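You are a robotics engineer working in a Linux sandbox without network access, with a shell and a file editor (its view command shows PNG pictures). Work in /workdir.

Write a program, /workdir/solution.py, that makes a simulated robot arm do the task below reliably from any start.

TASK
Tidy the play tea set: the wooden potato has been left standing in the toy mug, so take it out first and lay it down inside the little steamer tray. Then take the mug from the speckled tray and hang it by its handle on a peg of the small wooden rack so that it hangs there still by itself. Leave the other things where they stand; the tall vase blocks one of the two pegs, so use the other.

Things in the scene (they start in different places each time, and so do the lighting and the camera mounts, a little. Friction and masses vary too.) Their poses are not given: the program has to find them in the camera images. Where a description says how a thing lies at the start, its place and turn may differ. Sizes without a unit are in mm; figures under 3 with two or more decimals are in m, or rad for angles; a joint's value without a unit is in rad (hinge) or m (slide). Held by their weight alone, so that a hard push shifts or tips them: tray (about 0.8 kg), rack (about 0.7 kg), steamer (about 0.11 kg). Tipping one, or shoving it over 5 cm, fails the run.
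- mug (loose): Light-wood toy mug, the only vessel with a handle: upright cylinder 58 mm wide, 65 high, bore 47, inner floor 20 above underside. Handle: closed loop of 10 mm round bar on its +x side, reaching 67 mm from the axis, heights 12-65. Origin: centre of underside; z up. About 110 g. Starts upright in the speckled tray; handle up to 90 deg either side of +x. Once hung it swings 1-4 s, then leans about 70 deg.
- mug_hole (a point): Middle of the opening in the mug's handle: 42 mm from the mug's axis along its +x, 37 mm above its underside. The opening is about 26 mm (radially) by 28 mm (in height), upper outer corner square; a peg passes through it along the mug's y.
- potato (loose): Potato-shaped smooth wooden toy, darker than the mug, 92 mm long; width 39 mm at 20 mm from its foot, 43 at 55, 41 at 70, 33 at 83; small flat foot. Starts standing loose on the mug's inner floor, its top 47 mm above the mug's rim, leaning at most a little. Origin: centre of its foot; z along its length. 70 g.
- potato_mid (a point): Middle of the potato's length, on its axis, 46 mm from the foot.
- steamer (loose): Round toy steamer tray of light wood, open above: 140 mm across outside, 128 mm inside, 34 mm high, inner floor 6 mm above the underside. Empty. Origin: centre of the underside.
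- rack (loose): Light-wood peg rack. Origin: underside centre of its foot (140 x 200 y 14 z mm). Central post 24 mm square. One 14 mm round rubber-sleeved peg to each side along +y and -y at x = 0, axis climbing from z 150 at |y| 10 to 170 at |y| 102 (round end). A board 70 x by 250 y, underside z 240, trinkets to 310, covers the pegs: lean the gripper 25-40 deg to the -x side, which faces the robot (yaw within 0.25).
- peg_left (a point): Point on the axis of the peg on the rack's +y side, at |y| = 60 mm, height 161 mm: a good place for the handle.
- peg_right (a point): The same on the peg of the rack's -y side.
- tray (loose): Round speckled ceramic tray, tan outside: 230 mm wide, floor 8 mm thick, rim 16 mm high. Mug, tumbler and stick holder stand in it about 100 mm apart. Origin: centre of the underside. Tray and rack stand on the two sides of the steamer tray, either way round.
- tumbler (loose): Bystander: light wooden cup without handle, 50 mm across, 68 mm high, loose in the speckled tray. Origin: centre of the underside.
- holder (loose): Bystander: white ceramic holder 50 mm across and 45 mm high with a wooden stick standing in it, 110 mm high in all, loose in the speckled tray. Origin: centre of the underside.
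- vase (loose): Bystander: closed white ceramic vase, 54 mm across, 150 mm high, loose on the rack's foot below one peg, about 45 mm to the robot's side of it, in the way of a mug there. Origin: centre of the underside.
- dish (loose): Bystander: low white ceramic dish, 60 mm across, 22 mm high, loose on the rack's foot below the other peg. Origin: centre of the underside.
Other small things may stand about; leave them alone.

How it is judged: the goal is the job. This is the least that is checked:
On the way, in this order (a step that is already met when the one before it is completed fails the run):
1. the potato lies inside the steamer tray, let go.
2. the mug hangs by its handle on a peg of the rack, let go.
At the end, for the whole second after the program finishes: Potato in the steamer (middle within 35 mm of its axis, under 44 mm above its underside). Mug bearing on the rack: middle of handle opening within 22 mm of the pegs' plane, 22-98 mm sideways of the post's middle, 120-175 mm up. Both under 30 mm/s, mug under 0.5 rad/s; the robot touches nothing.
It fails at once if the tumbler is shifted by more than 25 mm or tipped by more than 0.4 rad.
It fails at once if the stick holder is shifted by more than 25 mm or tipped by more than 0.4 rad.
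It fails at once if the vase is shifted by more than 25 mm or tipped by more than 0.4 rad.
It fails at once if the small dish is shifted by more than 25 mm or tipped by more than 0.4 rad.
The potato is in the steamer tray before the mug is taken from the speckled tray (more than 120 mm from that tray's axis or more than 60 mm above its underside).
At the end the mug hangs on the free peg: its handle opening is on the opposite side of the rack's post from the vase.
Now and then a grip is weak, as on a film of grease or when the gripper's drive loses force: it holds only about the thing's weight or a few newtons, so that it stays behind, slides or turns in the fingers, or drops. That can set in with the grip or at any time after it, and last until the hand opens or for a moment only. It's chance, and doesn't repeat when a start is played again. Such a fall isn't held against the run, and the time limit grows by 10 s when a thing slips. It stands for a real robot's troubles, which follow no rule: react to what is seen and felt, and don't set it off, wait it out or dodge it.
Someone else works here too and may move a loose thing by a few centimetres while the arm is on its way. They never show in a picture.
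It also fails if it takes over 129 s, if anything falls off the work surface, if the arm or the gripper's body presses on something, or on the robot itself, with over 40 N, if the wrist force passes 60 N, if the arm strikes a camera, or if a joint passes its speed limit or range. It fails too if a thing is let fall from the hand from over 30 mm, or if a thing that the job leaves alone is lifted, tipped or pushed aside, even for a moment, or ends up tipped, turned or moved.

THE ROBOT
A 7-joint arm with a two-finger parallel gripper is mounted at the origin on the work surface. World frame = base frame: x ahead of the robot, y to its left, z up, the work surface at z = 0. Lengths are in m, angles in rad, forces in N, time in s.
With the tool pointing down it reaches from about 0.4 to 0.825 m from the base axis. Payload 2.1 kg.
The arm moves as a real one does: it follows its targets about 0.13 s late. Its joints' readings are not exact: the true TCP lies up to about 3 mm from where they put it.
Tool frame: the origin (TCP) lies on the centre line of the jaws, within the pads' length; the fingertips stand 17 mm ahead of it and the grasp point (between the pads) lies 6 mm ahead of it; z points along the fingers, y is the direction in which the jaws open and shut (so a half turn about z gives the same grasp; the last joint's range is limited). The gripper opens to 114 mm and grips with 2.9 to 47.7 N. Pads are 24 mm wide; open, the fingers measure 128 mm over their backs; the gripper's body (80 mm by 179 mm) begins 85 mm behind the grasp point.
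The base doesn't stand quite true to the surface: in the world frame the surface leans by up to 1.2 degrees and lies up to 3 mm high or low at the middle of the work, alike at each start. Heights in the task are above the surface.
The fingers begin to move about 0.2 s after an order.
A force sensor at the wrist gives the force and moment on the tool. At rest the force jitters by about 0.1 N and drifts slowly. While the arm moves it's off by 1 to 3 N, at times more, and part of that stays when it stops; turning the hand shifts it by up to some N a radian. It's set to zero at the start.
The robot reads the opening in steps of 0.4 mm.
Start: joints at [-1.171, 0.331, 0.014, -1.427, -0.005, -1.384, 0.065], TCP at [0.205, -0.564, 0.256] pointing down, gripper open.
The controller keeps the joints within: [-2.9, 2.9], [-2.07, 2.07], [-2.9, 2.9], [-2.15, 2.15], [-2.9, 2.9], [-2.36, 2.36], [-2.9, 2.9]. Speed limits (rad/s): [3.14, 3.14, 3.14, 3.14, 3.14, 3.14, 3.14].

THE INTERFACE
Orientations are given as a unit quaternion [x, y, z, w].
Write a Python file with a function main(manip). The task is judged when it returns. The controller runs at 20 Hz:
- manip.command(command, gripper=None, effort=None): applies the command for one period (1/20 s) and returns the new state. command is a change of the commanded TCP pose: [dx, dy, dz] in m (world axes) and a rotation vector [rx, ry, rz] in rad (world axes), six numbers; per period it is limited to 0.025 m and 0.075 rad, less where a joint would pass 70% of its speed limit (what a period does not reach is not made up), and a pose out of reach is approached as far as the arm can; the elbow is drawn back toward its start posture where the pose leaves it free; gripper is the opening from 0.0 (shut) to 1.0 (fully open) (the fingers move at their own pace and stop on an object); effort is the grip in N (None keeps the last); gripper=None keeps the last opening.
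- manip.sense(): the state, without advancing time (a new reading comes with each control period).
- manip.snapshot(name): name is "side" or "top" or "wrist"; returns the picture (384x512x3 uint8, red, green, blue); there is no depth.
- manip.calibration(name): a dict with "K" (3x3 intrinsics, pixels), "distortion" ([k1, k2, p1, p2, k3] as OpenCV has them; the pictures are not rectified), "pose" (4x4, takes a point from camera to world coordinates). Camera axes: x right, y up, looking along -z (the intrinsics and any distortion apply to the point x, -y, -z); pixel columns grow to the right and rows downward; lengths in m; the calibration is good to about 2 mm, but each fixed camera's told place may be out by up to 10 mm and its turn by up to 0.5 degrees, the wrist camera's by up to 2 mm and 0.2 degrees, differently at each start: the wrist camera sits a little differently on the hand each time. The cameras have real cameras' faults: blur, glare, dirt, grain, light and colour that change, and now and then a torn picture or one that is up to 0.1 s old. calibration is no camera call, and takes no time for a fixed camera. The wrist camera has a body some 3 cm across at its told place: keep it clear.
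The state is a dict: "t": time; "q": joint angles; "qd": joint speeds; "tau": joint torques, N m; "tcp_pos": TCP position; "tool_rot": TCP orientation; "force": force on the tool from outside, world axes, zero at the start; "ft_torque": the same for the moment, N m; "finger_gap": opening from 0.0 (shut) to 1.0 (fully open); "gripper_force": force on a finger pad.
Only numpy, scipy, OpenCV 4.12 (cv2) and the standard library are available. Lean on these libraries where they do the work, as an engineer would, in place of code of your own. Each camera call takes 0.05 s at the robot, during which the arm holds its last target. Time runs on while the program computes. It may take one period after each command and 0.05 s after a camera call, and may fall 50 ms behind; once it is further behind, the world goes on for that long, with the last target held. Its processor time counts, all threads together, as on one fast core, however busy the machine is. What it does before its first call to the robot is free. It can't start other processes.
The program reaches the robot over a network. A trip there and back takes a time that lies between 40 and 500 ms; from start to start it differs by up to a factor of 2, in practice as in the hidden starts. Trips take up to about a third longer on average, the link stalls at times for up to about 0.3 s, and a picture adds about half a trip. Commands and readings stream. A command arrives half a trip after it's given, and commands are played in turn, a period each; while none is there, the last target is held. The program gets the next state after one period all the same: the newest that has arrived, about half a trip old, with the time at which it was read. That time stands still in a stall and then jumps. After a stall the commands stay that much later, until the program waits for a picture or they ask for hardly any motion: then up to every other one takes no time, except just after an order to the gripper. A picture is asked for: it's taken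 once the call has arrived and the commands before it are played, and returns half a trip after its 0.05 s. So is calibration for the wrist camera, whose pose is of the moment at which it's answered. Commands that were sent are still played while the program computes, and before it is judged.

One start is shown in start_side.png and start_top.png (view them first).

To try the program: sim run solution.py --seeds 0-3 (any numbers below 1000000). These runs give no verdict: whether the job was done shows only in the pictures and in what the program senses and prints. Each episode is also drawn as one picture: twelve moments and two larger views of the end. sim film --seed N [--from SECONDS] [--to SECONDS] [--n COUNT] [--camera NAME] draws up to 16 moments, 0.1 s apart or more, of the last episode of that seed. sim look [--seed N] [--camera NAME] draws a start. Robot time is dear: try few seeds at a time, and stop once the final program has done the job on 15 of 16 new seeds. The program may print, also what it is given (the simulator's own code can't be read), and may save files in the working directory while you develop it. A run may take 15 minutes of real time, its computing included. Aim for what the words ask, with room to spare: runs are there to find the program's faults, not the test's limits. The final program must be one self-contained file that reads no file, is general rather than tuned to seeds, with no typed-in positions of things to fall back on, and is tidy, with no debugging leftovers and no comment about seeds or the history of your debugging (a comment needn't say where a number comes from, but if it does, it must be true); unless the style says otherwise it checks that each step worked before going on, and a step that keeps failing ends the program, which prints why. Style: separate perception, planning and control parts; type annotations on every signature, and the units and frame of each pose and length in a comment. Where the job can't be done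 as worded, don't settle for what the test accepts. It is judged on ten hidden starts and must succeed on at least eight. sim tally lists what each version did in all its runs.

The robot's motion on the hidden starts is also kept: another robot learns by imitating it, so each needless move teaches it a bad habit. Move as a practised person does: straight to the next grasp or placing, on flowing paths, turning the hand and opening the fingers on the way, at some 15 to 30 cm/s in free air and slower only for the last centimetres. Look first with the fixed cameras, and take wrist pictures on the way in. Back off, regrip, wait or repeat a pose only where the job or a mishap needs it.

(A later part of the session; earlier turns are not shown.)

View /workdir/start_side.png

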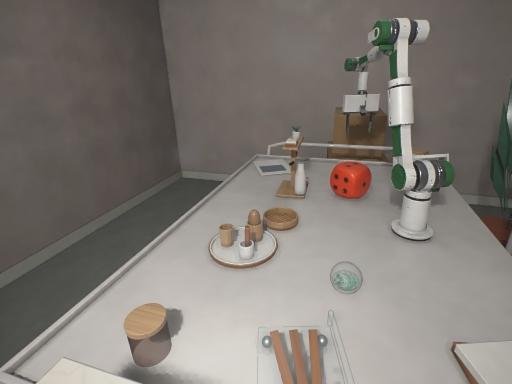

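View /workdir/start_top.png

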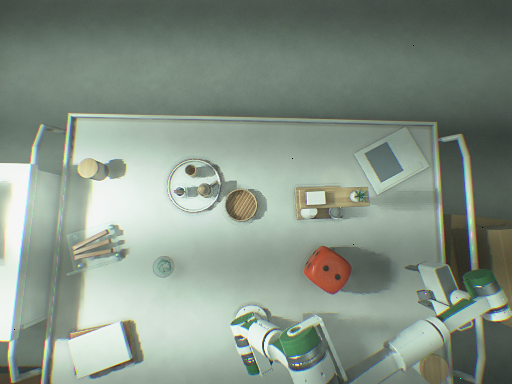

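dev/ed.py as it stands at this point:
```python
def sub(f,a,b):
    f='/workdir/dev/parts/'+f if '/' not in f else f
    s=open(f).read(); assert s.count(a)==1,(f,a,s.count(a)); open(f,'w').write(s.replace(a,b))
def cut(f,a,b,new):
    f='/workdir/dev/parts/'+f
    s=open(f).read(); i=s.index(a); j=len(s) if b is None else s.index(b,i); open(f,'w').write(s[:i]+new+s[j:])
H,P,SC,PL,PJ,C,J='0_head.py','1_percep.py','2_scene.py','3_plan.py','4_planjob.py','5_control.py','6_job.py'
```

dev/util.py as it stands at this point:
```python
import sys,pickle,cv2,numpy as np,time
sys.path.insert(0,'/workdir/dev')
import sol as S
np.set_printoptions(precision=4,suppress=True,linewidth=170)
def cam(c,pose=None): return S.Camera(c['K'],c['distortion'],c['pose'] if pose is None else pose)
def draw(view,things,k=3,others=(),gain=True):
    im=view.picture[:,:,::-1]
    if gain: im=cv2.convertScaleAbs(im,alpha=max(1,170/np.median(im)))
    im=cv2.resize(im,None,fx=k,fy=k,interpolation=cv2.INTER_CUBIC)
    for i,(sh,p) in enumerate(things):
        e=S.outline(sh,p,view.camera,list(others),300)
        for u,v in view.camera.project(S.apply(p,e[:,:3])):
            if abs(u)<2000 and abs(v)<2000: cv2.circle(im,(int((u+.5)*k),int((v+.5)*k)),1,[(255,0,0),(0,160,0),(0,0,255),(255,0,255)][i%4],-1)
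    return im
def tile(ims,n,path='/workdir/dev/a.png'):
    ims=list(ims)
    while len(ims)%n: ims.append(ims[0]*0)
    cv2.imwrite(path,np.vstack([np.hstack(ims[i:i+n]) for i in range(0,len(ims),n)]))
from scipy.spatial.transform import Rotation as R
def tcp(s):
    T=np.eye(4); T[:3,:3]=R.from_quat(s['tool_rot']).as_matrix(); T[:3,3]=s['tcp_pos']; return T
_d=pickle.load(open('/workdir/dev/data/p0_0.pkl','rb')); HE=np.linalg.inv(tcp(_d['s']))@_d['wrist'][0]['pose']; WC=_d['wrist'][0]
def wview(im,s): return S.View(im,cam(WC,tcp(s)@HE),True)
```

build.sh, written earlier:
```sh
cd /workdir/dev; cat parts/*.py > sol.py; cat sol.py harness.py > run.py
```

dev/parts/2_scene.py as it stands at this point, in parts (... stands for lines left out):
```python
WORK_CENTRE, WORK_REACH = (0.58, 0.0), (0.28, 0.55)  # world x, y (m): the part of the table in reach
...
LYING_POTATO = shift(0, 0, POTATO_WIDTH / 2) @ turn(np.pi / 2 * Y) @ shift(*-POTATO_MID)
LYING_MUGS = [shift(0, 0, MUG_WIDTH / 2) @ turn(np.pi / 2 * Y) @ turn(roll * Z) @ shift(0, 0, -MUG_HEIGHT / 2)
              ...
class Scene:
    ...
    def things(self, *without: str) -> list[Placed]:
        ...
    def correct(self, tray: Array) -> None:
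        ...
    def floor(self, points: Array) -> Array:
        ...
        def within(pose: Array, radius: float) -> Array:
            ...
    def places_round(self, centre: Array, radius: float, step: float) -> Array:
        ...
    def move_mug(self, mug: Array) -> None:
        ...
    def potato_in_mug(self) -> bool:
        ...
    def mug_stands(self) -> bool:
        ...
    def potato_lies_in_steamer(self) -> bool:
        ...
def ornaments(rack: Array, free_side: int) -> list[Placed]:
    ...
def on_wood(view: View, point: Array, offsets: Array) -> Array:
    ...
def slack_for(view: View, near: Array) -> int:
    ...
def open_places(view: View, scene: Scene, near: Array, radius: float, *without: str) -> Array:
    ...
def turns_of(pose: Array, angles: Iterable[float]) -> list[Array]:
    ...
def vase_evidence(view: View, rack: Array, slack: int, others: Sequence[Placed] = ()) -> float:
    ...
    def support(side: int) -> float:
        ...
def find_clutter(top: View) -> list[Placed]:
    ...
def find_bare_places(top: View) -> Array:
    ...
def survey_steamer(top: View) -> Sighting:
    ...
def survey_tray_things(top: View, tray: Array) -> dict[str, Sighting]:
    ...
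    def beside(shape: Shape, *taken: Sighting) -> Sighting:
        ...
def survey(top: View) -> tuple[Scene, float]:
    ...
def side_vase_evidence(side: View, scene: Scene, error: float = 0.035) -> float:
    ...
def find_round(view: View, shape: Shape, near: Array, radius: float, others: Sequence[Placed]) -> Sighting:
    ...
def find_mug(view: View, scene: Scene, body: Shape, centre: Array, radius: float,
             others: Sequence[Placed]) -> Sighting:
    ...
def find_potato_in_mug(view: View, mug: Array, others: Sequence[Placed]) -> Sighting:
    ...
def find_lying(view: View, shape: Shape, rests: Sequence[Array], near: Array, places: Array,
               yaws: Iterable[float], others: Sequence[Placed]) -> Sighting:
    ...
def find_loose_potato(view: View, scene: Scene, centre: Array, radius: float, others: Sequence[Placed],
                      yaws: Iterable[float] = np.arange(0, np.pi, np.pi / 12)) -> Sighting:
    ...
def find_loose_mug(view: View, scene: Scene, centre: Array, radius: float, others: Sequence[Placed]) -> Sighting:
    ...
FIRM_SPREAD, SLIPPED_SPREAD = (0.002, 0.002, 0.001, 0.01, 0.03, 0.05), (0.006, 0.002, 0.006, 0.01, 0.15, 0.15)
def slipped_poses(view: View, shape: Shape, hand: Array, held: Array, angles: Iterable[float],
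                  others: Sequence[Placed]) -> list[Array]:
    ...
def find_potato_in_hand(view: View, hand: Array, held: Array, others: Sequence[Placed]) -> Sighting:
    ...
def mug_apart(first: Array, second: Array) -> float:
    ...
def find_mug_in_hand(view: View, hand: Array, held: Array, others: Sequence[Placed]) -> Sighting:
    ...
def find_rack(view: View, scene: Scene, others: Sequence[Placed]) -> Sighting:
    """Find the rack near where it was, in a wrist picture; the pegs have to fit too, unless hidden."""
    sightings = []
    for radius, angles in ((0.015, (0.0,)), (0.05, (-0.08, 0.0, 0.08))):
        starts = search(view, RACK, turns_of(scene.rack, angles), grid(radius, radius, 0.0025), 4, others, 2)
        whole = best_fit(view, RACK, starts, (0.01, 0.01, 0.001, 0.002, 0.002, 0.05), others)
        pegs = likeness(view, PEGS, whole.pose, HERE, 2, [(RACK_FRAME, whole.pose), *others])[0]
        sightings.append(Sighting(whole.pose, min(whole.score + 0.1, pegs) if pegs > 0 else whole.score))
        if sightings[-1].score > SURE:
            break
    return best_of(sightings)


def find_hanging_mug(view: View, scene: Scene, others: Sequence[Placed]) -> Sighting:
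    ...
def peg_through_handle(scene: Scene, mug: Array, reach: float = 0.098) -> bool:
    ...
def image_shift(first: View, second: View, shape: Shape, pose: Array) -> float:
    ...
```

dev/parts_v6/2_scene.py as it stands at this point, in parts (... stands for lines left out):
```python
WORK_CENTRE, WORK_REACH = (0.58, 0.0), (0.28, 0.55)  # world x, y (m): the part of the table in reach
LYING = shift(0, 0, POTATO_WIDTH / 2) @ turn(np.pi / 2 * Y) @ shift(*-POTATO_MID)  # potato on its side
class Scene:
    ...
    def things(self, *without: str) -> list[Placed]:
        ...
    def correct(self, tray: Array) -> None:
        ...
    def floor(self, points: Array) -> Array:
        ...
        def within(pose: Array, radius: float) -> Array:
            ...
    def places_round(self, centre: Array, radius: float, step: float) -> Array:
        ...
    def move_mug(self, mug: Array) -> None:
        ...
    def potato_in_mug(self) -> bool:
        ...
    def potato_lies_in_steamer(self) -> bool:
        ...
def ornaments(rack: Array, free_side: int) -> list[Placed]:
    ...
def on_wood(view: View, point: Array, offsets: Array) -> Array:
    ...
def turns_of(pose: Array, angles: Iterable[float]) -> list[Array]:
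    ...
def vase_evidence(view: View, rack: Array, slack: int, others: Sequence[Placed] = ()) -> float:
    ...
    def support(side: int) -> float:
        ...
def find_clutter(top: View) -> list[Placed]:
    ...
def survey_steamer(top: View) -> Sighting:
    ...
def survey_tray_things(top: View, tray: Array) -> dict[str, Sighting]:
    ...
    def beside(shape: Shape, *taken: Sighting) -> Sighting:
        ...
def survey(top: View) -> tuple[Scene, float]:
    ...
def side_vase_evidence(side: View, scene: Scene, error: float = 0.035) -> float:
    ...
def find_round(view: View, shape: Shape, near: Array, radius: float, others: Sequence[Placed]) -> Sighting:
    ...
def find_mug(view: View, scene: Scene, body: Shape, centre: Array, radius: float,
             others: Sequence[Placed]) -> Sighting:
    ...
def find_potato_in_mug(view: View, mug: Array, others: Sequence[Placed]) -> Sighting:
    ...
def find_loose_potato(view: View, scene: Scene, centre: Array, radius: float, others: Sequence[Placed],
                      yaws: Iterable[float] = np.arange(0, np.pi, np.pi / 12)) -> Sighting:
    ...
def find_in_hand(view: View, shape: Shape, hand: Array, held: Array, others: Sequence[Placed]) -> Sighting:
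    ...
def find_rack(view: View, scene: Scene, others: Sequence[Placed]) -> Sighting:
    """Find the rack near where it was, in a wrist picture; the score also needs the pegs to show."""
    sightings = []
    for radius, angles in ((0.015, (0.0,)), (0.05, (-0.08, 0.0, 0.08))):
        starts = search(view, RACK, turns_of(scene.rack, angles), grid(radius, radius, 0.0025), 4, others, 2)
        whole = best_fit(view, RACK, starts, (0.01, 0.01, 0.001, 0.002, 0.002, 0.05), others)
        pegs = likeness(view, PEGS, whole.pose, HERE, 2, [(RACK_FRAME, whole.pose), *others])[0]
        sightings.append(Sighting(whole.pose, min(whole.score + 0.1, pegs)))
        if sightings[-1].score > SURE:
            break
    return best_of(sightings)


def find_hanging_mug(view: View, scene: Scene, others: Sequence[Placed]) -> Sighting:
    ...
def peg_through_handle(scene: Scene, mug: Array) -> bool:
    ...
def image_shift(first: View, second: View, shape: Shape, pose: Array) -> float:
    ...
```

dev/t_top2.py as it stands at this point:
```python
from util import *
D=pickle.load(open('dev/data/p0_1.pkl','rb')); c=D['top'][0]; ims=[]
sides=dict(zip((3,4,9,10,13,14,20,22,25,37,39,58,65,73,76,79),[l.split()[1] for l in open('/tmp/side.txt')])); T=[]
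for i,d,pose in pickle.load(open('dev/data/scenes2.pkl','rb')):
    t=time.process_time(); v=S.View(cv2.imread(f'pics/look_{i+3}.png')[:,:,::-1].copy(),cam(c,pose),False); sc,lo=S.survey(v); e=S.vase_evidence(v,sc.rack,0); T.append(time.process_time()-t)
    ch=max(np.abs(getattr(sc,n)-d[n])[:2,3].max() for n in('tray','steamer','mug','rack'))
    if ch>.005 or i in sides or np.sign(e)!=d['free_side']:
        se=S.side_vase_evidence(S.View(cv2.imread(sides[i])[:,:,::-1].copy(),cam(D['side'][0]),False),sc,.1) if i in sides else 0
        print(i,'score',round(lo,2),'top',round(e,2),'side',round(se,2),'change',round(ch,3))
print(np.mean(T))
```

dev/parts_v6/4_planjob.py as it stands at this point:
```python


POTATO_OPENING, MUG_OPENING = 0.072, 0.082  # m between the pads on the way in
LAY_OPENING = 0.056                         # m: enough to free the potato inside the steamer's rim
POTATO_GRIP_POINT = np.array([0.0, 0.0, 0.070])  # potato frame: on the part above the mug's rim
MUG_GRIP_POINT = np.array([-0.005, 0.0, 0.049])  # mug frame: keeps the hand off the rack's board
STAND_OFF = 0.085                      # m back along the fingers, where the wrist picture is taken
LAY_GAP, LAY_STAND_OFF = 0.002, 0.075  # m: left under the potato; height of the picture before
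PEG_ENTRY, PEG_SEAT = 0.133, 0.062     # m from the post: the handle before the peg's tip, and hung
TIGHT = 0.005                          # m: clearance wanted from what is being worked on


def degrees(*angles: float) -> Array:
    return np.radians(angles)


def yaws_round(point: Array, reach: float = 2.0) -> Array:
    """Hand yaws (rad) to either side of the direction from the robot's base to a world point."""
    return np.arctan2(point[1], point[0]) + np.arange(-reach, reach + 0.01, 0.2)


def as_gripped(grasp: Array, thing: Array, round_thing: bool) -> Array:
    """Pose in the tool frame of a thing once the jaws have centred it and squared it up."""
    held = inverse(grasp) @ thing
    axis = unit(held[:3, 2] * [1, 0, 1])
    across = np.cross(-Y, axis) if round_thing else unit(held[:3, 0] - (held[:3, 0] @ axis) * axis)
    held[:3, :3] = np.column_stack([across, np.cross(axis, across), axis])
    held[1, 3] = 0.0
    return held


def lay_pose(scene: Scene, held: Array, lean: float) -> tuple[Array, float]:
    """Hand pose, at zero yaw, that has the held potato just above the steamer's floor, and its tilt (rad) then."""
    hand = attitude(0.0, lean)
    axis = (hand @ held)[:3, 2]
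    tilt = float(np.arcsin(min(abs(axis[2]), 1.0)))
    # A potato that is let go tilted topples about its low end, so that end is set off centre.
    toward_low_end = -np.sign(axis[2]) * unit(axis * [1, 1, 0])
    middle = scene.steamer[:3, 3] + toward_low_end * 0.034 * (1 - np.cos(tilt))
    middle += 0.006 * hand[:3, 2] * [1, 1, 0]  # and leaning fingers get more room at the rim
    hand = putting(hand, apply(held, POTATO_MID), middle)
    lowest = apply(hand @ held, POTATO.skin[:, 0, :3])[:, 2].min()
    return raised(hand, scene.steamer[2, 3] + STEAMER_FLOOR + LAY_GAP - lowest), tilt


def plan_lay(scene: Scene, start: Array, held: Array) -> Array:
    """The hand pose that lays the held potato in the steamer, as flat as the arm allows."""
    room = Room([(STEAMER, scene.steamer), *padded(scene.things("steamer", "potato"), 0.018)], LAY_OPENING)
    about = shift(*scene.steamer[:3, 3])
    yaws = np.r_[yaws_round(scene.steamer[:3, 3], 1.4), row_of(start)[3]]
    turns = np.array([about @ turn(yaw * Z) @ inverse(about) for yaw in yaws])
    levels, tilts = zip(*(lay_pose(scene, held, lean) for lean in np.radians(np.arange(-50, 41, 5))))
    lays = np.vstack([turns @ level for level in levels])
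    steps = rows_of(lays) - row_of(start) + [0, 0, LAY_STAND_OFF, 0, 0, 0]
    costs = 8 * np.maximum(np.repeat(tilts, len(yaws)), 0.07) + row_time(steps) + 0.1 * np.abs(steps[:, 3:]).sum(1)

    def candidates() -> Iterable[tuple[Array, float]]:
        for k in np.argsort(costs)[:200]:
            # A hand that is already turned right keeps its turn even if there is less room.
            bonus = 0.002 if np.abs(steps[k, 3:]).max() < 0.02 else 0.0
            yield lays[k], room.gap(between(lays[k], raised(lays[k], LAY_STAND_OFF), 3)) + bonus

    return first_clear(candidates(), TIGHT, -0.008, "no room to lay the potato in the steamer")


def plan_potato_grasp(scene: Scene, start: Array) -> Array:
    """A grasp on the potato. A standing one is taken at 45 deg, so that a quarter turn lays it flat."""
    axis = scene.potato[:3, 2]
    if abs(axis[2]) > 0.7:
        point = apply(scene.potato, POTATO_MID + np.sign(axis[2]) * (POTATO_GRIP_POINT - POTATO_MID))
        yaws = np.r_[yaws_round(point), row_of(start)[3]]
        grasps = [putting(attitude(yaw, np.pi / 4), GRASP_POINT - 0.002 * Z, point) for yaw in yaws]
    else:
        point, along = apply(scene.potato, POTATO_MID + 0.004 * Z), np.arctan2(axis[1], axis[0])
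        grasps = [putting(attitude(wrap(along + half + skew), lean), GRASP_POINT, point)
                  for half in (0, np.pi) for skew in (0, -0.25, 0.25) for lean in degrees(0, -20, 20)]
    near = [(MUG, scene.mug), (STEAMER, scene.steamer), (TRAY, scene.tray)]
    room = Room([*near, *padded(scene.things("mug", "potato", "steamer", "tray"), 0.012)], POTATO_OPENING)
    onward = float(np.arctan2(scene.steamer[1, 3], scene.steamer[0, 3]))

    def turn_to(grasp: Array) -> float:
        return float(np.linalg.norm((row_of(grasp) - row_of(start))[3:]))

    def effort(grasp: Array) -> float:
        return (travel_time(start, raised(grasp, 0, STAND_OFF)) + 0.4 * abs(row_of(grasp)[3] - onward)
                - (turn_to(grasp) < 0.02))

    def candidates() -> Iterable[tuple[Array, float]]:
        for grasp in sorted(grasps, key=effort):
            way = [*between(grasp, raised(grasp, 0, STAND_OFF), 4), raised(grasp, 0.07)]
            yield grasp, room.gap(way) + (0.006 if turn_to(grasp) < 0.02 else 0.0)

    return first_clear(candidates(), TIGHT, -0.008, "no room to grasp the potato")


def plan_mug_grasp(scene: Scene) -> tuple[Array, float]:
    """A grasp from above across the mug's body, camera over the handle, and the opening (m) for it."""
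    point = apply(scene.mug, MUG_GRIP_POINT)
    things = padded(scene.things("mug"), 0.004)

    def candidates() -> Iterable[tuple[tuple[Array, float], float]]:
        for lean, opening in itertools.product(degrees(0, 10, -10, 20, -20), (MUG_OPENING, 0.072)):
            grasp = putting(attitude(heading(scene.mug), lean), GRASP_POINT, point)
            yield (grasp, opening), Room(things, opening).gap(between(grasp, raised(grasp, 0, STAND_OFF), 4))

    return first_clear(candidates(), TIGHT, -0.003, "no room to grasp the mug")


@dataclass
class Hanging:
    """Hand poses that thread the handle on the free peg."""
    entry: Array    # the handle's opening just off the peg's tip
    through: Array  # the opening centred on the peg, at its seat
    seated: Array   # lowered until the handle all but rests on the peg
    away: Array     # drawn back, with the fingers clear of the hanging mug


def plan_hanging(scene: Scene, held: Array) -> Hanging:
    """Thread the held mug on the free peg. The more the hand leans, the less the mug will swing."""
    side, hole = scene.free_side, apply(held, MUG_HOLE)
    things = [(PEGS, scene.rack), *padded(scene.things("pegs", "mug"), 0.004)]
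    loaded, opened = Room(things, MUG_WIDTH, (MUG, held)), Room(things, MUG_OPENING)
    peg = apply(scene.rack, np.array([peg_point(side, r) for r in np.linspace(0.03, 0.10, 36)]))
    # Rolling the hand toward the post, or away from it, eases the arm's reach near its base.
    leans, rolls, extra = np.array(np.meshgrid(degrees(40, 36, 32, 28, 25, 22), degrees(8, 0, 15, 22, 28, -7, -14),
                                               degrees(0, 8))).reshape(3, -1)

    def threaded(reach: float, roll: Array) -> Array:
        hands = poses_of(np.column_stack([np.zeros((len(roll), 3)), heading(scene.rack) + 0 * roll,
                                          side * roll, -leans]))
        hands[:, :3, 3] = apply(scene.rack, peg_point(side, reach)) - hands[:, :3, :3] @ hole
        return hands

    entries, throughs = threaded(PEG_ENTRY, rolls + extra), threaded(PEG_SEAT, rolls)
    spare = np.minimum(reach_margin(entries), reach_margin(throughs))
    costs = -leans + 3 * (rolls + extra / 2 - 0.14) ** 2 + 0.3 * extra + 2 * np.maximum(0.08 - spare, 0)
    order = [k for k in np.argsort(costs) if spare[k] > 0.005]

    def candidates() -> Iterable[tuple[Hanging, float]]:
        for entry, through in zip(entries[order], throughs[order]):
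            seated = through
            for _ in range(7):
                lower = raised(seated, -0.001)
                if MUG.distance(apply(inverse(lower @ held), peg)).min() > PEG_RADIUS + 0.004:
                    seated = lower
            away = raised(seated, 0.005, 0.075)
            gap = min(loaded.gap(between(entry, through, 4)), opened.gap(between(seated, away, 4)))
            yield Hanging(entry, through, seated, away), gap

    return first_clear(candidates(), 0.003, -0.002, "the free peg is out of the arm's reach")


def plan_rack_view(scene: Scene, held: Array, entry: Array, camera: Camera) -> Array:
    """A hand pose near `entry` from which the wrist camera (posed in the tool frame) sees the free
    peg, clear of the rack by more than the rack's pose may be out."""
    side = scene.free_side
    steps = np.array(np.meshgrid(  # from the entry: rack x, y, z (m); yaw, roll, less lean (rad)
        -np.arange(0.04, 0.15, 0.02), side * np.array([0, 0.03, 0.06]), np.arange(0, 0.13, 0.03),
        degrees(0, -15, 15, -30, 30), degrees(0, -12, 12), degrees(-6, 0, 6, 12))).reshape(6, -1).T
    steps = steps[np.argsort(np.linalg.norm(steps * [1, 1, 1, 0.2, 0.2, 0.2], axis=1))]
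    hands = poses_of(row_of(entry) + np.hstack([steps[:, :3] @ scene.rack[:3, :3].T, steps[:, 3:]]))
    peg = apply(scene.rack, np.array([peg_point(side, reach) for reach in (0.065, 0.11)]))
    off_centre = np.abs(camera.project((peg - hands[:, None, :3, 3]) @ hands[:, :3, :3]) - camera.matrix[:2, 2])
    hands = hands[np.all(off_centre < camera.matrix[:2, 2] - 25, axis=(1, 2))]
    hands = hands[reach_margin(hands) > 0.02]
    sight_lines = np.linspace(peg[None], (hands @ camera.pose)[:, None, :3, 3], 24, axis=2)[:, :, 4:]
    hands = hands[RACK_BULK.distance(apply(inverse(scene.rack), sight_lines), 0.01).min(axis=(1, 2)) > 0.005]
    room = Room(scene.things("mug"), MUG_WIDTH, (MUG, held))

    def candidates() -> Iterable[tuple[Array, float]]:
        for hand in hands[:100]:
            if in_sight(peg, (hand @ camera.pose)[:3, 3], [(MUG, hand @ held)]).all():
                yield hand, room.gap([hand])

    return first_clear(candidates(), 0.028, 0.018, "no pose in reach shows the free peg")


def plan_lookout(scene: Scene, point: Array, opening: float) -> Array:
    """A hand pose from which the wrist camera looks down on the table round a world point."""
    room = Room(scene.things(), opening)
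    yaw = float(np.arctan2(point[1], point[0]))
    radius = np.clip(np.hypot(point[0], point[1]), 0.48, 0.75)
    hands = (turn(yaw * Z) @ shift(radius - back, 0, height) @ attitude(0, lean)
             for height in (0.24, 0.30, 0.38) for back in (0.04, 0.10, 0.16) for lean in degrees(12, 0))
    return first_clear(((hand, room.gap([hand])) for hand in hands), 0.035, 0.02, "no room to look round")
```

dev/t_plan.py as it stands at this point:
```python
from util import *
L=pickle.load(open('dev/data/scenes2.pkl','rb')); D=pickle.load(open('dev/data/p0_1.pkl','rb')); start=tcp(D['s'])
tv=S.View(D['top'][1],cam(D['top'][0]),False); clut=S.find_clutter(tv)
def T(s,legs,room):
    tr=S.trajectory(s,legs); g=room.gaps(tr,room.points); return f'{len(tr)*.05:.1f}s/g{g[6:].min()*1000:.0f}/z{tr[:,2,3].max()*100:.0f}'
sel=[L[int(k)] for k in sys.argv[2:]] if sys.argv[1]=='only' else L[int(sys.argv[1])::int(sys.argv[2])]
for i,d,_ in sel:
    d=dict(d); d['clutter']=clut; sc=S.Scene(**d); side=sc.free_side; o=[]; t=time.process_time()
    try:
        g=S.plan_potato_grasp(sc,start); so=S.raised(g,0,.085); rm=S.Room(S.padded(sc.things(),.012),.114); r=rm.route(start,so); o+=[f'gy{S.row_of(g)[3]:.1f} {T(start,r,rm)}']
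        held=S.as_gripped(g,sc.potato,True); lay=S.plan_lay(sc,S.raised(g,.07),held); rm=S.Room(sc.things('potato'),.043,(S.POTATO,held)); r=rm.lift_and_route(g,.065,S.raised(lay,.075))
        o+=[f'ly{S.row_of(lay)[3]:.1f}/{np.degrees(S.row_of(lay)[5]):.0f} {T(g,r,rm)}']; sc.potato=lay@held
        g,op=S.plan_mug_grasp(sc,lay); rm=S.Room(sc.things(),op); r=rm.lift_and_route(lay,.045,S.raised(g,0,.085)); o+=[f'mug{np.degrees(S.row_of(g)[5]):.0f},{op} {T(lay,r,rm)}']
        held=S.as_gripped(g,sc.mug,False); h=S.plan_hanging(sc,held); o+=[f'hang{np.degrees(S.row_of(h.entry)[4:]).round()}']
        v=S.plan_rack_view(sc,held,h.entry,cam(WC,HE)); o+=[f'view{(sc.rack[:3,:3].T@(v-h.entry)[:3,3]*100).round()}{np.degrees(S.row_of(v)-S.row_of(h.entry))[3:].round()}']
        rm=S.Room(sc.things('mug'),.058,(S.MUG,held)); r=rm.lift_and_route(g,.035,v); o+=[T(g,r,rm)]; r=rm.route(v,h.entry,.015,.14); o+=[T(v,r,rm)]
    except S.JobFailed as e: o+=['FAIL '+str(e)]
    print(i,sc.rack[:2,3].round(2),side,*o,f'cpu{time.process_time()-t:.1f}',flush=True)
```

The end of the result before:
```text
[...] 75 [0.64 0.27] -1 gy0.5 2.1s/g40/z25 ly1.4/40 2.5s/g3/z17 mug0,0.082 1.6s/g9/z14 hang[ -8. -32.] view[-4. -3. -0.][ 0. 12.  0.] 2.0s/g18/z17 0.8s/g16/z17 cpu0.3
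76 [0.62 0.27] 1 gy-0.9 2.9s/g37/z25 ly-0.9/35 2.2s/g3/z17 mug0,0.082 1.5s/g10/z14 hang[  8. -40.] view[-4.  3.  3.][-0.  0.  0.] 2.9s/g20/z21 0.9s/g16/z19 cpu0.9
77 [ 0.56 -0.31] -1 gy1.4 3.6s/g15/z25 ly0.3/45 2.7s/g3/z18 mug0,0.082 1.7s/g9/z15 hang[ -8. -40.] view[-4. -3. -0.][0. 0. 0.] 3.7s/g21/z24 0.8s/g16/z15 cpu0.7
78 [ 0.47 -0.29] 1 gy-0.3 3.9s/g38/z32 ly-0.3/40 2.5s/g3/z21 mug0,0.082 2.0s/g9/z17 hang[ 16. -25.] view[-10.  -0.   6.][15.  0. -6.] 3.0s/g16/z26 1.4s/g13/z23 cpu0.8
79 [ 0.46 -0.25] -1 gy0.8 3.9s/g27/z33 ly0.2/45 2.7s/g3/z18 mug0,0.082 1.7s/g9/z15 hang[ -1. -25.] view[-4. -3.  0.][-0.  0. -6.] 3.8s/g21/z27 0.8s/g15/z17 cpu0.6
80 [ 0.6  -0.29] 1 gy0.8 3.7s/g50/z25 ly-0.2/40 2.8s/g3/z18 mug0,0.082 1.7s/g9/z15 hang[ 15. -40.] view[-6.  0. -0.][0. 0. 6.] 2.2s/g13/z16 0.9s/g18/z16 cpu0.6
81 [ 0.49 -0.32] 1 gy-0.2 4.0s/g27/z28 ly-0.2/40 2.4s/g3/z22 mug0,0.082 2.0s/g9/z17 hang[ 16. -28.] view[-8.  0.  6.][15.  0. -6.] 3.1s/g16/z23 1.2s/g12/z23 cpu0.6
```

```bash
cd /workdir/dev; python3 - <<'E'
from ed import *
sub(SC,'''the pegs have to fit too, unless hidden."""''','''the score also needs the pegs to show."""''')
sub(SC,'''min(whole.score + 0.1, pegs) if pegs > 0 else whole.score))''','''min(whole.score + 0.1, pegs)))''')
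E
sh build.sh; cd ..; cat > dev/t24.py <<'E'
from util import *
L=pickle.load(open('dev/data/scenes2.pkl','rb')); D=pickle.load(open('dev/data/p0_1.pkl','rb')); start=tcp(D['s'])
tv=S.View(D['top'][1],cam(D['top'][0]),False); clut=S.find_clutter(tv)
names=['tray','steamer','rack','vase','dish','pegs','potato','tumbler','holder','die']
for i,d,_ in L:
    if i not in (44,48,54,69,30,57): continue
    d=dict(d); d['clutter']=clut; sc=S.Scene(**d); sc.potato=sc.steamer@S.LYING_POTATO
    g,op=S.plan_mug_grasp(sc,start); held=S.as_gripped(g,sc.mug,False)
    if i==57:
        print(S.heading(sc.rack),sc.rack[:3,3]); side=sc.free_side; hole=S.apply(held,S.MUG_HOLE)
        rm=S.Room([(S.PEGS,sc.rack),*S.padded(sc.things('pegs','mug'),.004)],.058,(S.MUG,held))
        for reach in (.128,.07):
          res=[]
          for lean in range(14,30,2):
            for roll in range(-35,45,7):
              for yaw in (-20,-10,0,10,20):
                h=S.putting(S.attitude(S.heading(sc.rack)+np.radians(yaw),np.radians(lean),side*np.radians(roll)),hole,S.apply(sc.rack,S.peg_point(side,reach)))
                res.append((lean,roll,yaw,round(S.reach_margin(h[None])[0],3),round(float(rm.gaps(h[None],rm.points)[0])*1000,1)))
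          print(reach,[r for r in res if r[3]>-.005 and r[4]>0])
        continue
    h=S.plan_hanging(sc,held); v=S.plan_rack_view(sc,held,h.entry,cam(WC,HE))
    rm=S.Room(sc.things('mug'),.058,(S.MUG,held)); r=rm.lift_and_route(g,.035,v); tr=S.trajectory(g,r); gs=rm.gaps(tr,rm.points); k=6+np.argmin(gs[6:])
    print(i,k,len(tr),(gs[::3]*1000).round().astype(int),[(n,round(float(S.Room([t],.058,(S.MUG,held)).gaps(tr[k:k+1],rm.points)[0])*1000)) for n,t in zip(names,sc.things('mug'))],(tr[k]-g)[:3,3].round(3))
E
python3 dev/t24.py
```

```text
30 7 59 [ 0  6 11 18 42 36 31 34 39 50 50 50 50 50 50 47 47 41 33 34] [('tray', 27), ('steamer', 41), ('rack', 41), ('vase', 41), ('dish', 41), ('pegs', 41), ('potato', 41), ('tumbler', 11), ('holder', 34), ('die', 41)] [-0.    -0.     0.033]
44 6 68 [-1 -1  3  4  9 31 50 50 50 50 50 50 50 50 50 48 46 45 42 36 34 34 36] [('tray', 24), ('steamer', 32), ('rack', 32), ('vase', 32), ('dish', 32), ('pegs', 32), ('potato', 32), ('tumbler', 32), ('holder', 3), ('die', 32)] [0.    0.    0.024]
48 6 90 [ 0  4  3 12 40 38 47 50 50 50 50 50 50 50 50 50 50 50 50 50 50 50 50 50 50 50 41 28 28 30] [('tray', 24), ('steamer', 32), ('rack', 32), ('vase', 32), ('dish', 32), ('pegs', 32), ('potato', 32), ('tumbler', 3), ('holder', 32), ('die', 32)] [ 0.    -0.     0.024]
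54 6 79 [-2 -2  2  4  9 33 50 50 50 50 50 50 50 50 50 50 41 47 48 46 43 37 29 27 34 44 47] [('tray', 24), ('steamer', 32), ('rack', 32), ('vase', 32), ('dish', 32), ('pegs', 32), ('potato', 32), ('tumbler', 32), ('holder', 2), ('die', 32)] [0.    0.    0.024]
-0.08095526573427622 [ 0.5293  0.1689 -0.0003]
0.128 [(14, -35, 10, np.float64(0.16), 0.7), (14, -35, 20, np.float64(0.248), 3.0), (14, -28, 10, np.float64(0.148), 0.6), (14, -28, 20, np.float64(0.222), 3.1), (14, -21, 10, np.float64(0.133), 1.2), (14, -21, 20, np.float64(0.193), 2.8), (14, -14, 10, np.float64(0.118), 0.7), (14, -14, 20, np.float64(0.163), 3.3), (14, -7, 10, np.float64(0.101), 1.1), (14, -7, 20, np.float64(0.13), 2.9), (14, 0, 10, np.float64(0.084), 0.5), (14, 0, 20, np.float64(0.096), 3.7), (14, 7, 10, np.float64(0.068), 1.0), (14, 7, 20, np.float64(0.061), 2.8), (14, 14, 10, np.float64(0.055), 0.5), (14, 14, 20, np.float64(0.027), 3.3), (14, 21, 10, np.float64(0.045), 0.9), (14, 21, 20, np.float64(-0.003), 2.9), (16, -35, 0, np.float64(0.051), 2.2), (16, -35, 10, np.float64(0.132), 3.8), (16, -35, 20, np.float64(0.221), 5.7), (16, -28, 0, np.float64(0.052), 2.1), (16, -28, 10, np.float64(0.12), 3.7), (16, -28, 20, np.float64(0.194), 6.3), (16, -21, 0, np.float64(0.052), 2.1), (16, -21, 10, np.float64(0.105), 4.1), (16, -21, 20, np.float64(0.166), 6.1), (16, -14, 0, np.float64(0.051), 2.1), (16, -14, 10, np.float64(0.089), 3.9), (16, -14, 20, np.float64(0.136), 6.3), (16, -7, 0, np.float64(0.05), 2.0), (16, -7, 10, np.float64(0.072), 4.0), (16, -7, 20, np.float64(0.103), 6.1), (16, 0, 0, np.float64(0.051), 2.0), (16, 0, 10, np.float64(0.054), 3.7), (16, 0, 20, np.float64(0.068), 6.7), (16, 7, 10, np.float64(0.037), 4.2), (16, 7, 20, np.float64(0.032), 6.0), (16, 14, 10, np.float64(0.023), 3.7), (16, 14, 20, np.float64(-0.002), 6.3), (16, 21, 10, np.float64(0.013), 4.0), (18, -35, 0, np.float64(0.023), 5.4), (18, -35, 10, np.float64(0.105), 6.6), (18, -35, 20, np.float64(0.193), 5.6), (18, -28,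 0, np.float64(0.024), 5.3), (18, -28, 10, np.float64(0.092), 6.9), (18, -28, 20, np.float64(0.167), 8.1), (18, -21, 0, np.float64(0.024), 5.3), (18, -21, 10, np.float64(0.077), 7.1), (18, -21, 20, np.float64(0.139), 9.3), (18, -14, 0, np.float64(0.022), 5.3), (18, -14, 10, np.float64(0.061), 7.1), (18, -14, 20, np.float64(0.109), 9.4), (18, -7, 0, np.float64(0.02), 5.2), (18, -7, 10, np.float64(0.043), 7.1), (18, -7, 20, np.float64(0.075), 9.3), (18, 0, 0, np.float64(0.021), 5.2), (18, 0, 10, np.float64(0.024), 6.8), (18, 0, 20, np.float64(0.04), 9.7), (18, 7, 10, np.float64(0.006), 7.3), (18, 7, 20, np.float64(0.003), 9.2), (20, -35, 0, np.float64(-0.004), 5.0), (20, -35, 10, np.float64(0.077), 6.6), (20, -35, 20, np.float64(0.166), 5.5), (20, -28, 0, np.float64(-0.003), 6.5), (20, -28, 10, np.float64(0.064), 9.3), (20, -28, 20, np.float64(0.14), 8.0), (20, -21, 0, np.float64(-0.004), 8.3), (20, -21, 10, np.float64(0.05), 10.1), (20, -21, 20, np.float64(0.112), 10.4), (20, -14, 10, np.float64(0.033), 10.2), (20, -14, 20, np.float64(0.082), 11.9), (20, -7, 10, np.float64(0.014), 10.1), (20, -7, 20, np.float64(0.049), 12.4), (20, 0, 20, np.float64(0.012), 11.6), (20, 14, 0, np.float64(-0.0), 1.7), (20, 21, 0, np.float64(0.01), 1.7), (22, -35, 10, np.float64(0.049), 6.6), (22, -35, 20, np.float64(0.139), 5.5), (22, -28, 10, np.float64(0.037), 9.3), (22, -28, 20, np.float64(0.114), 8.0), (22, -21, 10, np.float64(0.022), 11.5), (22, -21, 20, np.float64(0.086), 10.5), (22, -14, 10, np.float64(0.005), 13.3), (22, -14, 20, np.float64(0.055), 12.0), (22, -7, 20, np.float64(0.022), 13.6), (24, -35, 10, np.float64(0.022), 6.6), (24, -35, 20, np.float64(0.112), 5.5), (24, -28, 10, np.float64(0.01), 9.1), (24, -28, 20, np.float64(0.087), 7.9), (24, -21, 20, np.float64(0.06), 10.4), (24, -14, 20, np.float64(0.029), 12.1), (24, -7, 20, np.float64(-0.004), 13.6), (26, -35, 20, np.float64(0.085), 5.6), (26, -28, 20, np.float64(0.06), 7.9), (26, -21, 20, np.float64(0.033), 10.3), (26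, -14, 20, np.float64(0.004), 12.2), (28, -35, 20, np.float64(0.058), 5.6), (28, -28, 20, np.float64(0.034), 8.0), (28, -21, 20, np.float64(0.008), 10.3)]
0.07 [(20, 0, 0, np.float64(0.002), 1.8), (20, 7, 0, np.float64(0.019), 1.8), (20, 14, 0, np.float64(0.039), 0.5), (20, 42, 10, np.float64(0.019), 1.6)]
69 6 61 [ 0  6  7 14 36 29 32 33 28 38 50 50 50 48 48 50 50 46 37 37 37] [('tray', 24), ('steamer', 32), ('rack', 32), ('vase', 32), ('dish', 32), ('pegs', 32), ('potato', 32), ('tumbler', 7), ('holder', 32), ('die', 32)] [ 0.    -0.     0.024]
```

```bash
cd /workdir/dev; python3 - <<'E'
from ed import *
cut(PJ,"    # Rolling the hand toward","    def candidates() -> Iterable[tuple[Hanging",'''    # Near the base the arm's reach is eased by rolling the hand toward the post or away from it,
    # and by starting at the peg's tip with some more roll or yaw.
    leans, rolls, extra_roll, extra_yaw = np.array(np.meshgrid(
        degrees(40, 36, 32, 28, 25, 22, 20), degrees(8, 0, 15, 22, 28, -7, -14),
        degrees(0, 8, -10), degrees(0, 10, 18))).reshape(4, -1)

    def threaded(reach: float, roll: Array, yaw: Array) -> Array:
        hands = poses_of(np.column_stack([np.zeros((len(roll), 3)), heading(scene.rack) - side * yaw,
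                                          side * roll, -leans]))
        hands[:, :3, 3] = apply(scene.rack, peg_point(side, reach)) - hands[:, :3, :3] @ hole
        return hands

    entries, throughs = threaded(PEG_ENTRY, rolls + extra_roll, extra_yaw), threaded(PEG_SEAT, rolls, 0 * rolls)
    spare = np.minimum(reach_margin(entries), reach_margin(throughs) + 0.02)
    costs = (-leans + 3 * (rolls + extra_roll / 2 - 0.14) ** 2 + 0.3 * np.abs(extra_roll) + 0.5 * extra_yaw
             + 2 * np.maximum(0.08 - spare, 0))
    order = [k for k in np.argsort(costs) if spare[k] > 0.005 and reach_margin(throughs[[k]])[0] > 0][:40]

''')
sub(PJ,'''    order = [k for k in np.argsort(costs) if spare[k] > 0.005 and reach_margin(throughs[[k]])[0] > 0][:40]
''','''    order = np.argsort(costs)
    order = order[(spare[order] > 0.005) & (reach_margin(throughs[order]) > 0)][:40]
''')
sub(PJ,'''                yield hand, room.gap([hand])

    return first_clear(candidates(), 0.028, 0.018, "no pose in reach shows the free peg")''','''                yield hand, min(room.gap([hand]), room.gap(between(hand, entry, 7)[1:-1]) + 0.018)

    return first_clear(candidates(), 0.028, 0.012, "no pose in reach shows the free peg")''')
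sub(PJ,"degrees(0, -15, 15, -30, 30), degrees(0, -12, 12), degrees(-6, 0, 6, 12))","degrees(0, -15, 15, -30, 30), degrees(0, -12, 12), degrees(-6, 0, 6, 12))")
sub(PJ,'''        for hand in hands[:100]:''','''        for hand in hands[:60]:''')
E
sh build.sh; cd ..; for k in 0 1 2 3; do python3 dev/t_plan.py $k 4 > /tmp/p$k.txt & done; wait; cat /tmp/p[0-3].txt | sort -n | sed 's/gy.*hang/hang/' | grep -v 'view\[-[46]\. *-\?[03]\. *-\?[03]\.\]\[ *-\?0\. *-\?0\. *-\?0\.\]'
```

```text
4 [0.59 0.18] -1 hang[-16. -25.] view[-6. -0.  0.][-15. -12.  -6.] 2.9s/g20/z24 0.9s/g13/z17 cpu0.4
5 [ 0.51 -0.33] 1 hang[ 15. -28.] view[-10.  -0.   6.][15.  0. -6.] 2.4s/g21/z23 1.4s/g8/z23 cpu0.8
6 [0.61 0.3 ] -1 hang[ -8. -32.] view[-6.  0.  0.][-15.   0.   0.] 1.9s/g14/z17 0.9s/g16/z17 cpu0.5
7 [ 0.55 -0.24] 1 hang[  8. -25.] view[-10.   0.   6.][15.  0.  0.] 2.4s/g18/z23 1.2s/g11/z23 cpu0.9
8 [0.56 0.22] -1 hang[  0. -22.] view[-8. -6.  3.][-0. 12. -0.] 1.9s/g24/z20 1.2s/g14/z20 cpu0.5
10 [0.61 0.19] -1 hang[ -8. -25.] view[-6. -0. -0.][-15. -12.  -6.] 2.1s/g21/z20 0.9s/g13/z17 cpu0.3
12 [ 0.63 -0.19] 1 hang[  8. -32.] view[-4.  0. -0.][15.  0. -6.] 2.2s/g20/z16 1.0s/g16/z16 cpu0.5
13 [ 0.63 -0.19] 1 hang[ 15. -36.] view[-6.  3.  3.][ -0. -12.   6.] 1.6s/g21/z19 1.0s/g18/z19 cpu0.5
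16 [ 0.56 -0.32] 1 hang[ 15. -36.] view[-6. -0.  3.][ 15. -12.   6.] 2.2s/g15/z19 0.9s/g18/z19 cpu0.5
17 [0.58 0.22] -1 hang[ -8. -25.] view[-10.  -0.   3.][-30.   0.   0.] 2.2s/g17/z20 1.2s/g13/z20 cpu0.6
18 [ 0.56 -0.24] 1 hang[  8. -25.] view[-6.  0. -0.][ 15. -12.   6.] 2.0s/g21/z20 0.9s/g13/z17 cpu0.9
20 [ 0.56 -0.19] 1 hang[ 15. -25.] view[-8. -0.  6.][ 30. -12.  -6.] 2.3s/g20/z23 1.2s/g13/z23 cpu0.5
24 [ 0.58 -0.27] 1 hang[  8. -32.] view[-4.  0. -0.][15.  0. -6.] 2.9s/g21/z22 0.8s/g16/z16 cpu0.5
27 [ 0.51 -0.31] 1 hang[ 15. -25.] view[-8.  0.  6.][ 30. -12.  -6.] 3.0s/g16/z23 1.2s/g13/z23 cpu0.6
30 [0.54 0.32] -1 hang[ -8. -25.] view[-6. -0. -0.][-15. -12.  -6.] 3.0s/g11/z22 0.9s/g13/z17 cpu0.5
32 [ 0.53 -0.22] 1 hang[  8. -22.] view[-8. -0.  6.][ 30. -12.   0.] 2.2s/g18/z23 1.2s/g9/z23 cpu0.5
35 [ 0.58 -0.31] 1 hang[  8. -40.] view[-4.  3.  3.][0. 0. 6.] 2.7s/g20/z19 0.9s/g16/z19 cpu0.4
38 [0.66 0.1 ] -1 hang[ -8. -32.] view[-4. -3.  0.][ 0. 12.  0.] 1.3s/g18/z16 0.9s/g16/z16 cpu0.6
39 [ 0.54 -0.15] -1 hang[ -8. -25.] view[-4. -6. -0.][-0.  0. -6.] 4.0s/g16/z29 1.0s/g13/z17 cpu0.6
41 [0.53 0.31] -1 hang[ -8. -25.] view[-12.   0.   6.][-30.   0.   0.] 2.7s/g20/z23 1.4s/g13/z23 cpu0.5
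45 [0.56 0.2 ] 1 hang[  8. -25.] view[-4.  3. -0.][  0. -12.  -6.] 3.9s/g16/z25 0.8s/g13/z18 cpu0.6
49 [0.53 0.23] 1 hang[  8. -25.] view[-4.  3. -0.][ -0. -12.  -6.] 3.8s/g24/z25 0.8s/g13/z18 cpu0.6
56 [0.61 0.19] -1 hang[ -8. -28.] view[-4. -3.  0.][15. 12. -6.] 2.4s/g24/z20 1.2s/g17/z17 cpu0.5
57 [0.53 0.17] -1 gy-0.0 2.2s/g50/z25 ly-0.0/45 2.6s/g3/z17 mug0,0.082 1.8s/g9/z14 FAIL the free peg is out of the arm's reach cpu0.2
61 [ 0.6  -0.23] 1 hang[ 15. -36.] view[-6.  0.  3.][ 15. -12.   6.] 2.8s/g18/z19 0.9s/g18/z19 cpu0.7
64 [ 0.61 -0.16] 1 hang[  8. -32.] view[-4.  0.  0.][ 15. -12.   6.] 1.5s/g22/z19 0.8s/g16/z16 cpu0.7
66 [ 0.54 -0.29] 1 hang[ 15. -32.] view[-8.  0.  3.][15.  0. -6.] 3.1s/g17/z23 1.1s/g15/z19 cpu0.6
67 [ 0.56 -0.25] 1 hang[  8. -28.] view[-10.  -0.   6.][15.  0.  0.] 2.4s/g24/z23 1.2s/g11/z23 cpu0.7
70 [0.5  0.29] 1 hang[  8. -25.] view[-4.  3.  0.][ -0. -12.  -6.] 3.5s/g15/z27 0.8s/g13/z18 cpu0.4
71 [0.6  0.33] -1 hang[ -8. -32.] view[-6. -0.  0.][-15.   0.  -0.] 1.7s/g18/z17 0.9s/g16/z17 cpu0.4
72 [ 0.55 -0.27] 1 hang[  8. -28.] view[-6.  0.  3.][ 30. -12.   0.] 2.1s/g13/z20 0.9s/g16/z20 cpu0.5
75 [0.64 0.27] -1 hang[ -8. -32.] view[-4. -3. -0.][ 0. 12.  0.] 2.0s/g18/z17 0.8s/g16/z17 cpu0.4
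78 [ 0.47 -0.29] 1 hang[ 16. -25.] view[-10.  -0.   6.][ 15. -12.   0.] 3.0s/g16/z25 1.5s/g13/z24 cpu0.8
79 [ 0.46 -0.25] -1 hang[ -1. -25.] view[-4. -3.  0.][-0.  0. -6.] 3.8s/g21/z27 0.8s/g15/z17 cpu0.6
80 [ 0.6  -0.29] 1 hang[ 15. -40.] view[-6.  0. -0.][0. 0. 6.] 2.2s/g13/z16 0.9s/g18/z16 cpu0.5
81 [ 0.49 -0.32] 1 hang[ 16. -28.] view[-10.   0.   6.][15.  0. -6.] 3.1s/g16/z24 1.4s/g13/z23 cpu1.0
```

```bash
cd /workdir; sed -i 's/order\]) > 0)\]\[:40\]/order]) > 0)][:80]/' dev/parts/4_planjob.py; sh dev/build.sh; python3 dev/t_plan.py only 55; cat > dev/t25.py <<'E'
from util import *
L=pickle.load(open('dev/data/scenes2.pkl','rb')); D=pickle.load(open('dev/data/p0_1.pkl','rb')); start=tcp(D['s'])
tv=S.View(D['top'][1],cam(D['top'][0]),False); clut=S.find_clutter(tv); c=D['top'][0]
rng=np.random.default_rng(int(sys.argv[1]))
def T(s,legs,room):
    tr=S.trajectory(s,legs); g=room.gaps(tr,room.points); return f'{len(tr)*.05:.1f}s/g{g[8:-8].min()*1000:.0f}'
for i,d,pose in L[int(sys.argv[1])::4]:
    d=dict(d); d['clutter']=clut; sc=S.Scene(**d); sc.potato=sc.steamer@S.LYING_POTATO
    v=S.View(cv2.imread(f'pics/look_{i+3}.png')[:,:,::-1].copy(),cam(c,pose),False); bare=S.find_bare_places(v); o=[]; t=time.process_time()
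    try:
        g,op=S.plan_mug_grasp(sc,start); held=S.as_gripped(g,sc.mug,False); h=S.plan_hanging(sc,held); vw=S.plan_rack_view(sc,held,h.entry,cam(WC,HE))
        gp=S.shift(*S.GRASP_POINT); held=gp@S.turn(-rng.uniform(.1,.9)*S.Y)@S.inverse(gp)@held@S.turn(rng.uniform(-.3,.3)*S.Z)
        p=S.plan_set_down(sc,vw,held,bare); rm=S.Room(sc.things('mug'),.058,(S.MUG,held)); o+=[f'set{S.row_of(p).round(2)}',T(vw,rm.route(vw,S.raised(p,.05)),rm)]
        m0=sc.mug; sc.mug=S.raised(p@held,-.007); g,op=S.plan_mug_grasp(sc,p); sc.mug=m0
    except S.JobFailed as e: o+=['FAIL '+str(e)]
    try:
        while 1:
            q=m0[:3,3]+rng.uniform(0,1)*(vw-m0)[:3,3]+rng.normal(0,.05,3); m=S.standing(*q[:2],0,rng.uniform(-3.14,3.14))@S.LYING_MUGS[rng.integers(2)]
            pts=S.apply(m,S.MUG.points)
            if all(sh.distance(S.apply(S.inverse(ps),pts)).min()>.002 for sh,ps in sc.things('mug')): break
        sc.mug=m; lo=S.plan_lookout(sc,q,.072); o+=[f'| lie{q[:2].round(2)} {np.arctan2(-m[1,2],-m[0,2]):.1f}']
        g,op=S.plan_mug_grasp(sc,lo); rm=S.Room(sc.things(),op); o+=[f'g{np.degrees(S.row_of(g)[3:]).round()}',T(lo,rm.route(lo,S.raised(g,0,.085)),rm)]
        held=S.as_gripped(g,sc.mug,False); p=S.plan_set_down(sc,g,held,bare); rm=S.Room(sc.things('mug'),.058,(S.MUG,held)); o+=[f'set{S.row_of(p).round(2)}',T(g,rm.lift_and_route(g,.04,S.raised(p,.05)),rm)]
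        sc.mug=S.raised(p@held,-.007); g,op=S.plan_mug_grasp(sc,p); b=S.raised(p,0,.06); rm=S.Room(sc.things(),op); o+=[T(b,rm.route(b,S.raised(g,0,.085)),rm)]
    except S.JobFailed as e: o+=['FAIL '+str(e)]
    print(i,*o,f'cpu{time.process_time()-t:.1f}',flush=True)
E
for k in 0 1 2 3; do python3 dev/t25.py $k > /tmp/p$k.txt & done; wait; cat /tmp/p[0-3].txt | sort -n | sed 's/  */ /g'
```

```text
57 [0.53 0.17] -1 gy-0.0 2.2s/g50/z25 ly-0.0/45 2.6s/g3/z17 mug0,0.082 1.8s/g9/z14 FAIL the free peg is out of the arm's reach cpu0.2
4 set[ 0.43 0.24 0.06 -0.77 0.01 -0.29] 1.1s/g50 | lie[0.36 0.09] 1.2 FAIL no room to grasp the fallen mug cpu0.3
5 set[ 0.46 -0.04 0.06 1.09 0.01 -0.19] 1.4s/g32 | lie[ 0.4 -0.14] 3.0 g[ -8. -16. 45.] 1.9s/g16 set[ 0.73 -0.2 0.04 -0.99 0. -0.78] 3.9s/g-13 1.5s/g29 cpu1.6
8 set[ 0.63 -0.03 0.06 0.26 0.01 -0.33] 1.7s/g40 | lie[ 0.61 -0.01] 2.6 g[-33. 4. 45.] 1.5s/g26 set[ 0.39 0.33 0.05 -0.63 0.01 -0.79] 3.1s/g19 1.9s/g28 cpu0.9
12 set[ 0.6 0.06 0.06 -0.31 0.01 -0.26] 1.4s/g42 | lie[0.63 0.12] -1.6 g[90. -4. 45.] 1.9s/g50 set[ 0.73 0.17 0.05 1.95 -0. -0.79] 2.1s/g30 1.7s/g28 cpu1.0
16 set[ 0.6 -0.03 0.06 0.28 0.01 -0.55] 1.4s/g28 | lie[ 0.51 -0.12] -2.7 g[23. -4. 45.] 1.5s/g32 set[ 0.63 0.03 0.05 0.54 0.01 -0.79] 2.4s/g30 2.4s/g28 cpu1.1
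20 set[ 0.63 0.06 0.06 -0.64 0.01 -0.7 ] 2.5s/g29 | lie[ 0.41 -0.05] -0.7 FAIL no room to grasp the fallen mug cpu0.9
24 set[ 0.66 -0.03 0.06 -0.57 0.01 -0.55] 2.4s/g28 | lie[ 0.36 -0.01] -1.7 g[81. 4. 45.] 2.0s/g50 set[ 0.49 0.41 0.05 1.19 0.01 -0.78] 2.5s/g26 1.7s/g28 cpu1.0
28 set[ 0.45 0.51 0.07 -0.34 0.01 -0.18] 0.9s/g50 | lie[0.55 0.18] -2.0 FAIL no room to grasp the fallen mug cpu0.3
32 set[ 0.6 0.03 0.06 -0.09 0.01 -0.41] 1.7s/g28 | lie[ 0.32 -0.08] -0.1 FAIL no room to grasp the fallen mug cpu0.5
Traceback (most recent call last):
  File "/workdir/dev/t25.py", line 13, in <module>
    p=S.plan_set_down(sc,vw,held,bare); rm=S.Room(sc.things('mug'),.058,(S.MUG,held)); o+=[f'set{S.row_of(p).round(2)}',T(vw,rm.route(vw,S.raised(p,.05)),rm)]
                                                                                                                        ~^^^^^^^^^^^^^^^^^^^^^^^^^^^^^^^^^^^^
  File "/workdir/dev/t25.py", line 6, in T
    tr=S.trajectory(s,legs); g=room.gaps(tr,room.points); return f'{len(tr)*.05:.1f}s/g{g[8:-8].min()*1000:.0f}'
                                                                                        ~~~~~~~~~~~^^
ValueError: zero-size array to reduction operation minimum which has no identity
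Traceback (most recent call last):
  File "/workdir/dev/t25.py", line 13, in <module>
    p=S.plan_set_down(sc,vw,held,bare); rm=S.Room(sc.things('mug'),.058,(S.MUG,held)); o+=[f'set{S.row_of(p).round(2)}',T(vw,rm.route(vw,S.raised(p,.05)),rm)]
                                                                                                                        ~^^^^^^^^^^^^^^^^^^^^^^^^^^^^^^^^^^^^
  File "/workdir/dev/t25.py", line 6, in T
    tr=S.trajectory(s,legs); g=room.gaps(tr,room.points); return f'{len(tr)*.05:.1f}s/g{g[8:-8].min()*1000:.0f}'
                                                                                        ~~~~~~~~~~~^^
ValueError: zero-size array to reduction operation minimum which has no identity
Traceback (most recent call last):
  File "/workdir/dev/t25.py", line 13, in <module>
    p=S.plan_set_down(sc,vw,held,bare); rm=S.Room(sc.things('mug'),.058,(S.MUG,held)); o+=[f'set{S.row_of(p).round(2)}',T(vw,rm.route(vw,S.raised(p,.05)),rm)]
                                                                                                                        ~^^^^^^^^^^^^^^^^^^^^^^^^^^^^^^^^^^^^
  File "/workdir/dev/t25.py", line 6, in T
    tr=S.trajectory(s,legs); g=room.gaps(tr,room.points); return f'{len(tr)*.05:.1f}s/g{g[8:-8].min()*1000:.0f}'
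                                                                                        ~~~~~~~~~~~^^
ValueError: zero-size array to reduction operation minimum which has no identity
Traceback (most recent call last):
  File "/workdir/dev/t25.py", line 13, in <module>
    p=S.plan_set_down(sc,vw,held,bare); rm=S.Room(sc.things('mug'),.058,(S.MUG,held)); o+=[f'set{S.row_of(p).round(2)}',T(vw,rm.route(vw,S.raised(p,.05)),rm)]
                                                                                                                        ~^^^^^^^^^^^^^^^^^^^^^^^^^^^^^^^^^^^^
  File "/workdir/dev/t25.py", line 6, in T
    tr=S.trajectory(s,legs); g=room.gaps(tr,room.points); return f'{len(tr)*.05:.1f}s/g{g[8:-8].min()*1000:.0f}'
                                                                                        ~~~~~~~~~~~^^
ValueError: zero-size array to reduction operation minimum which has no identity
```

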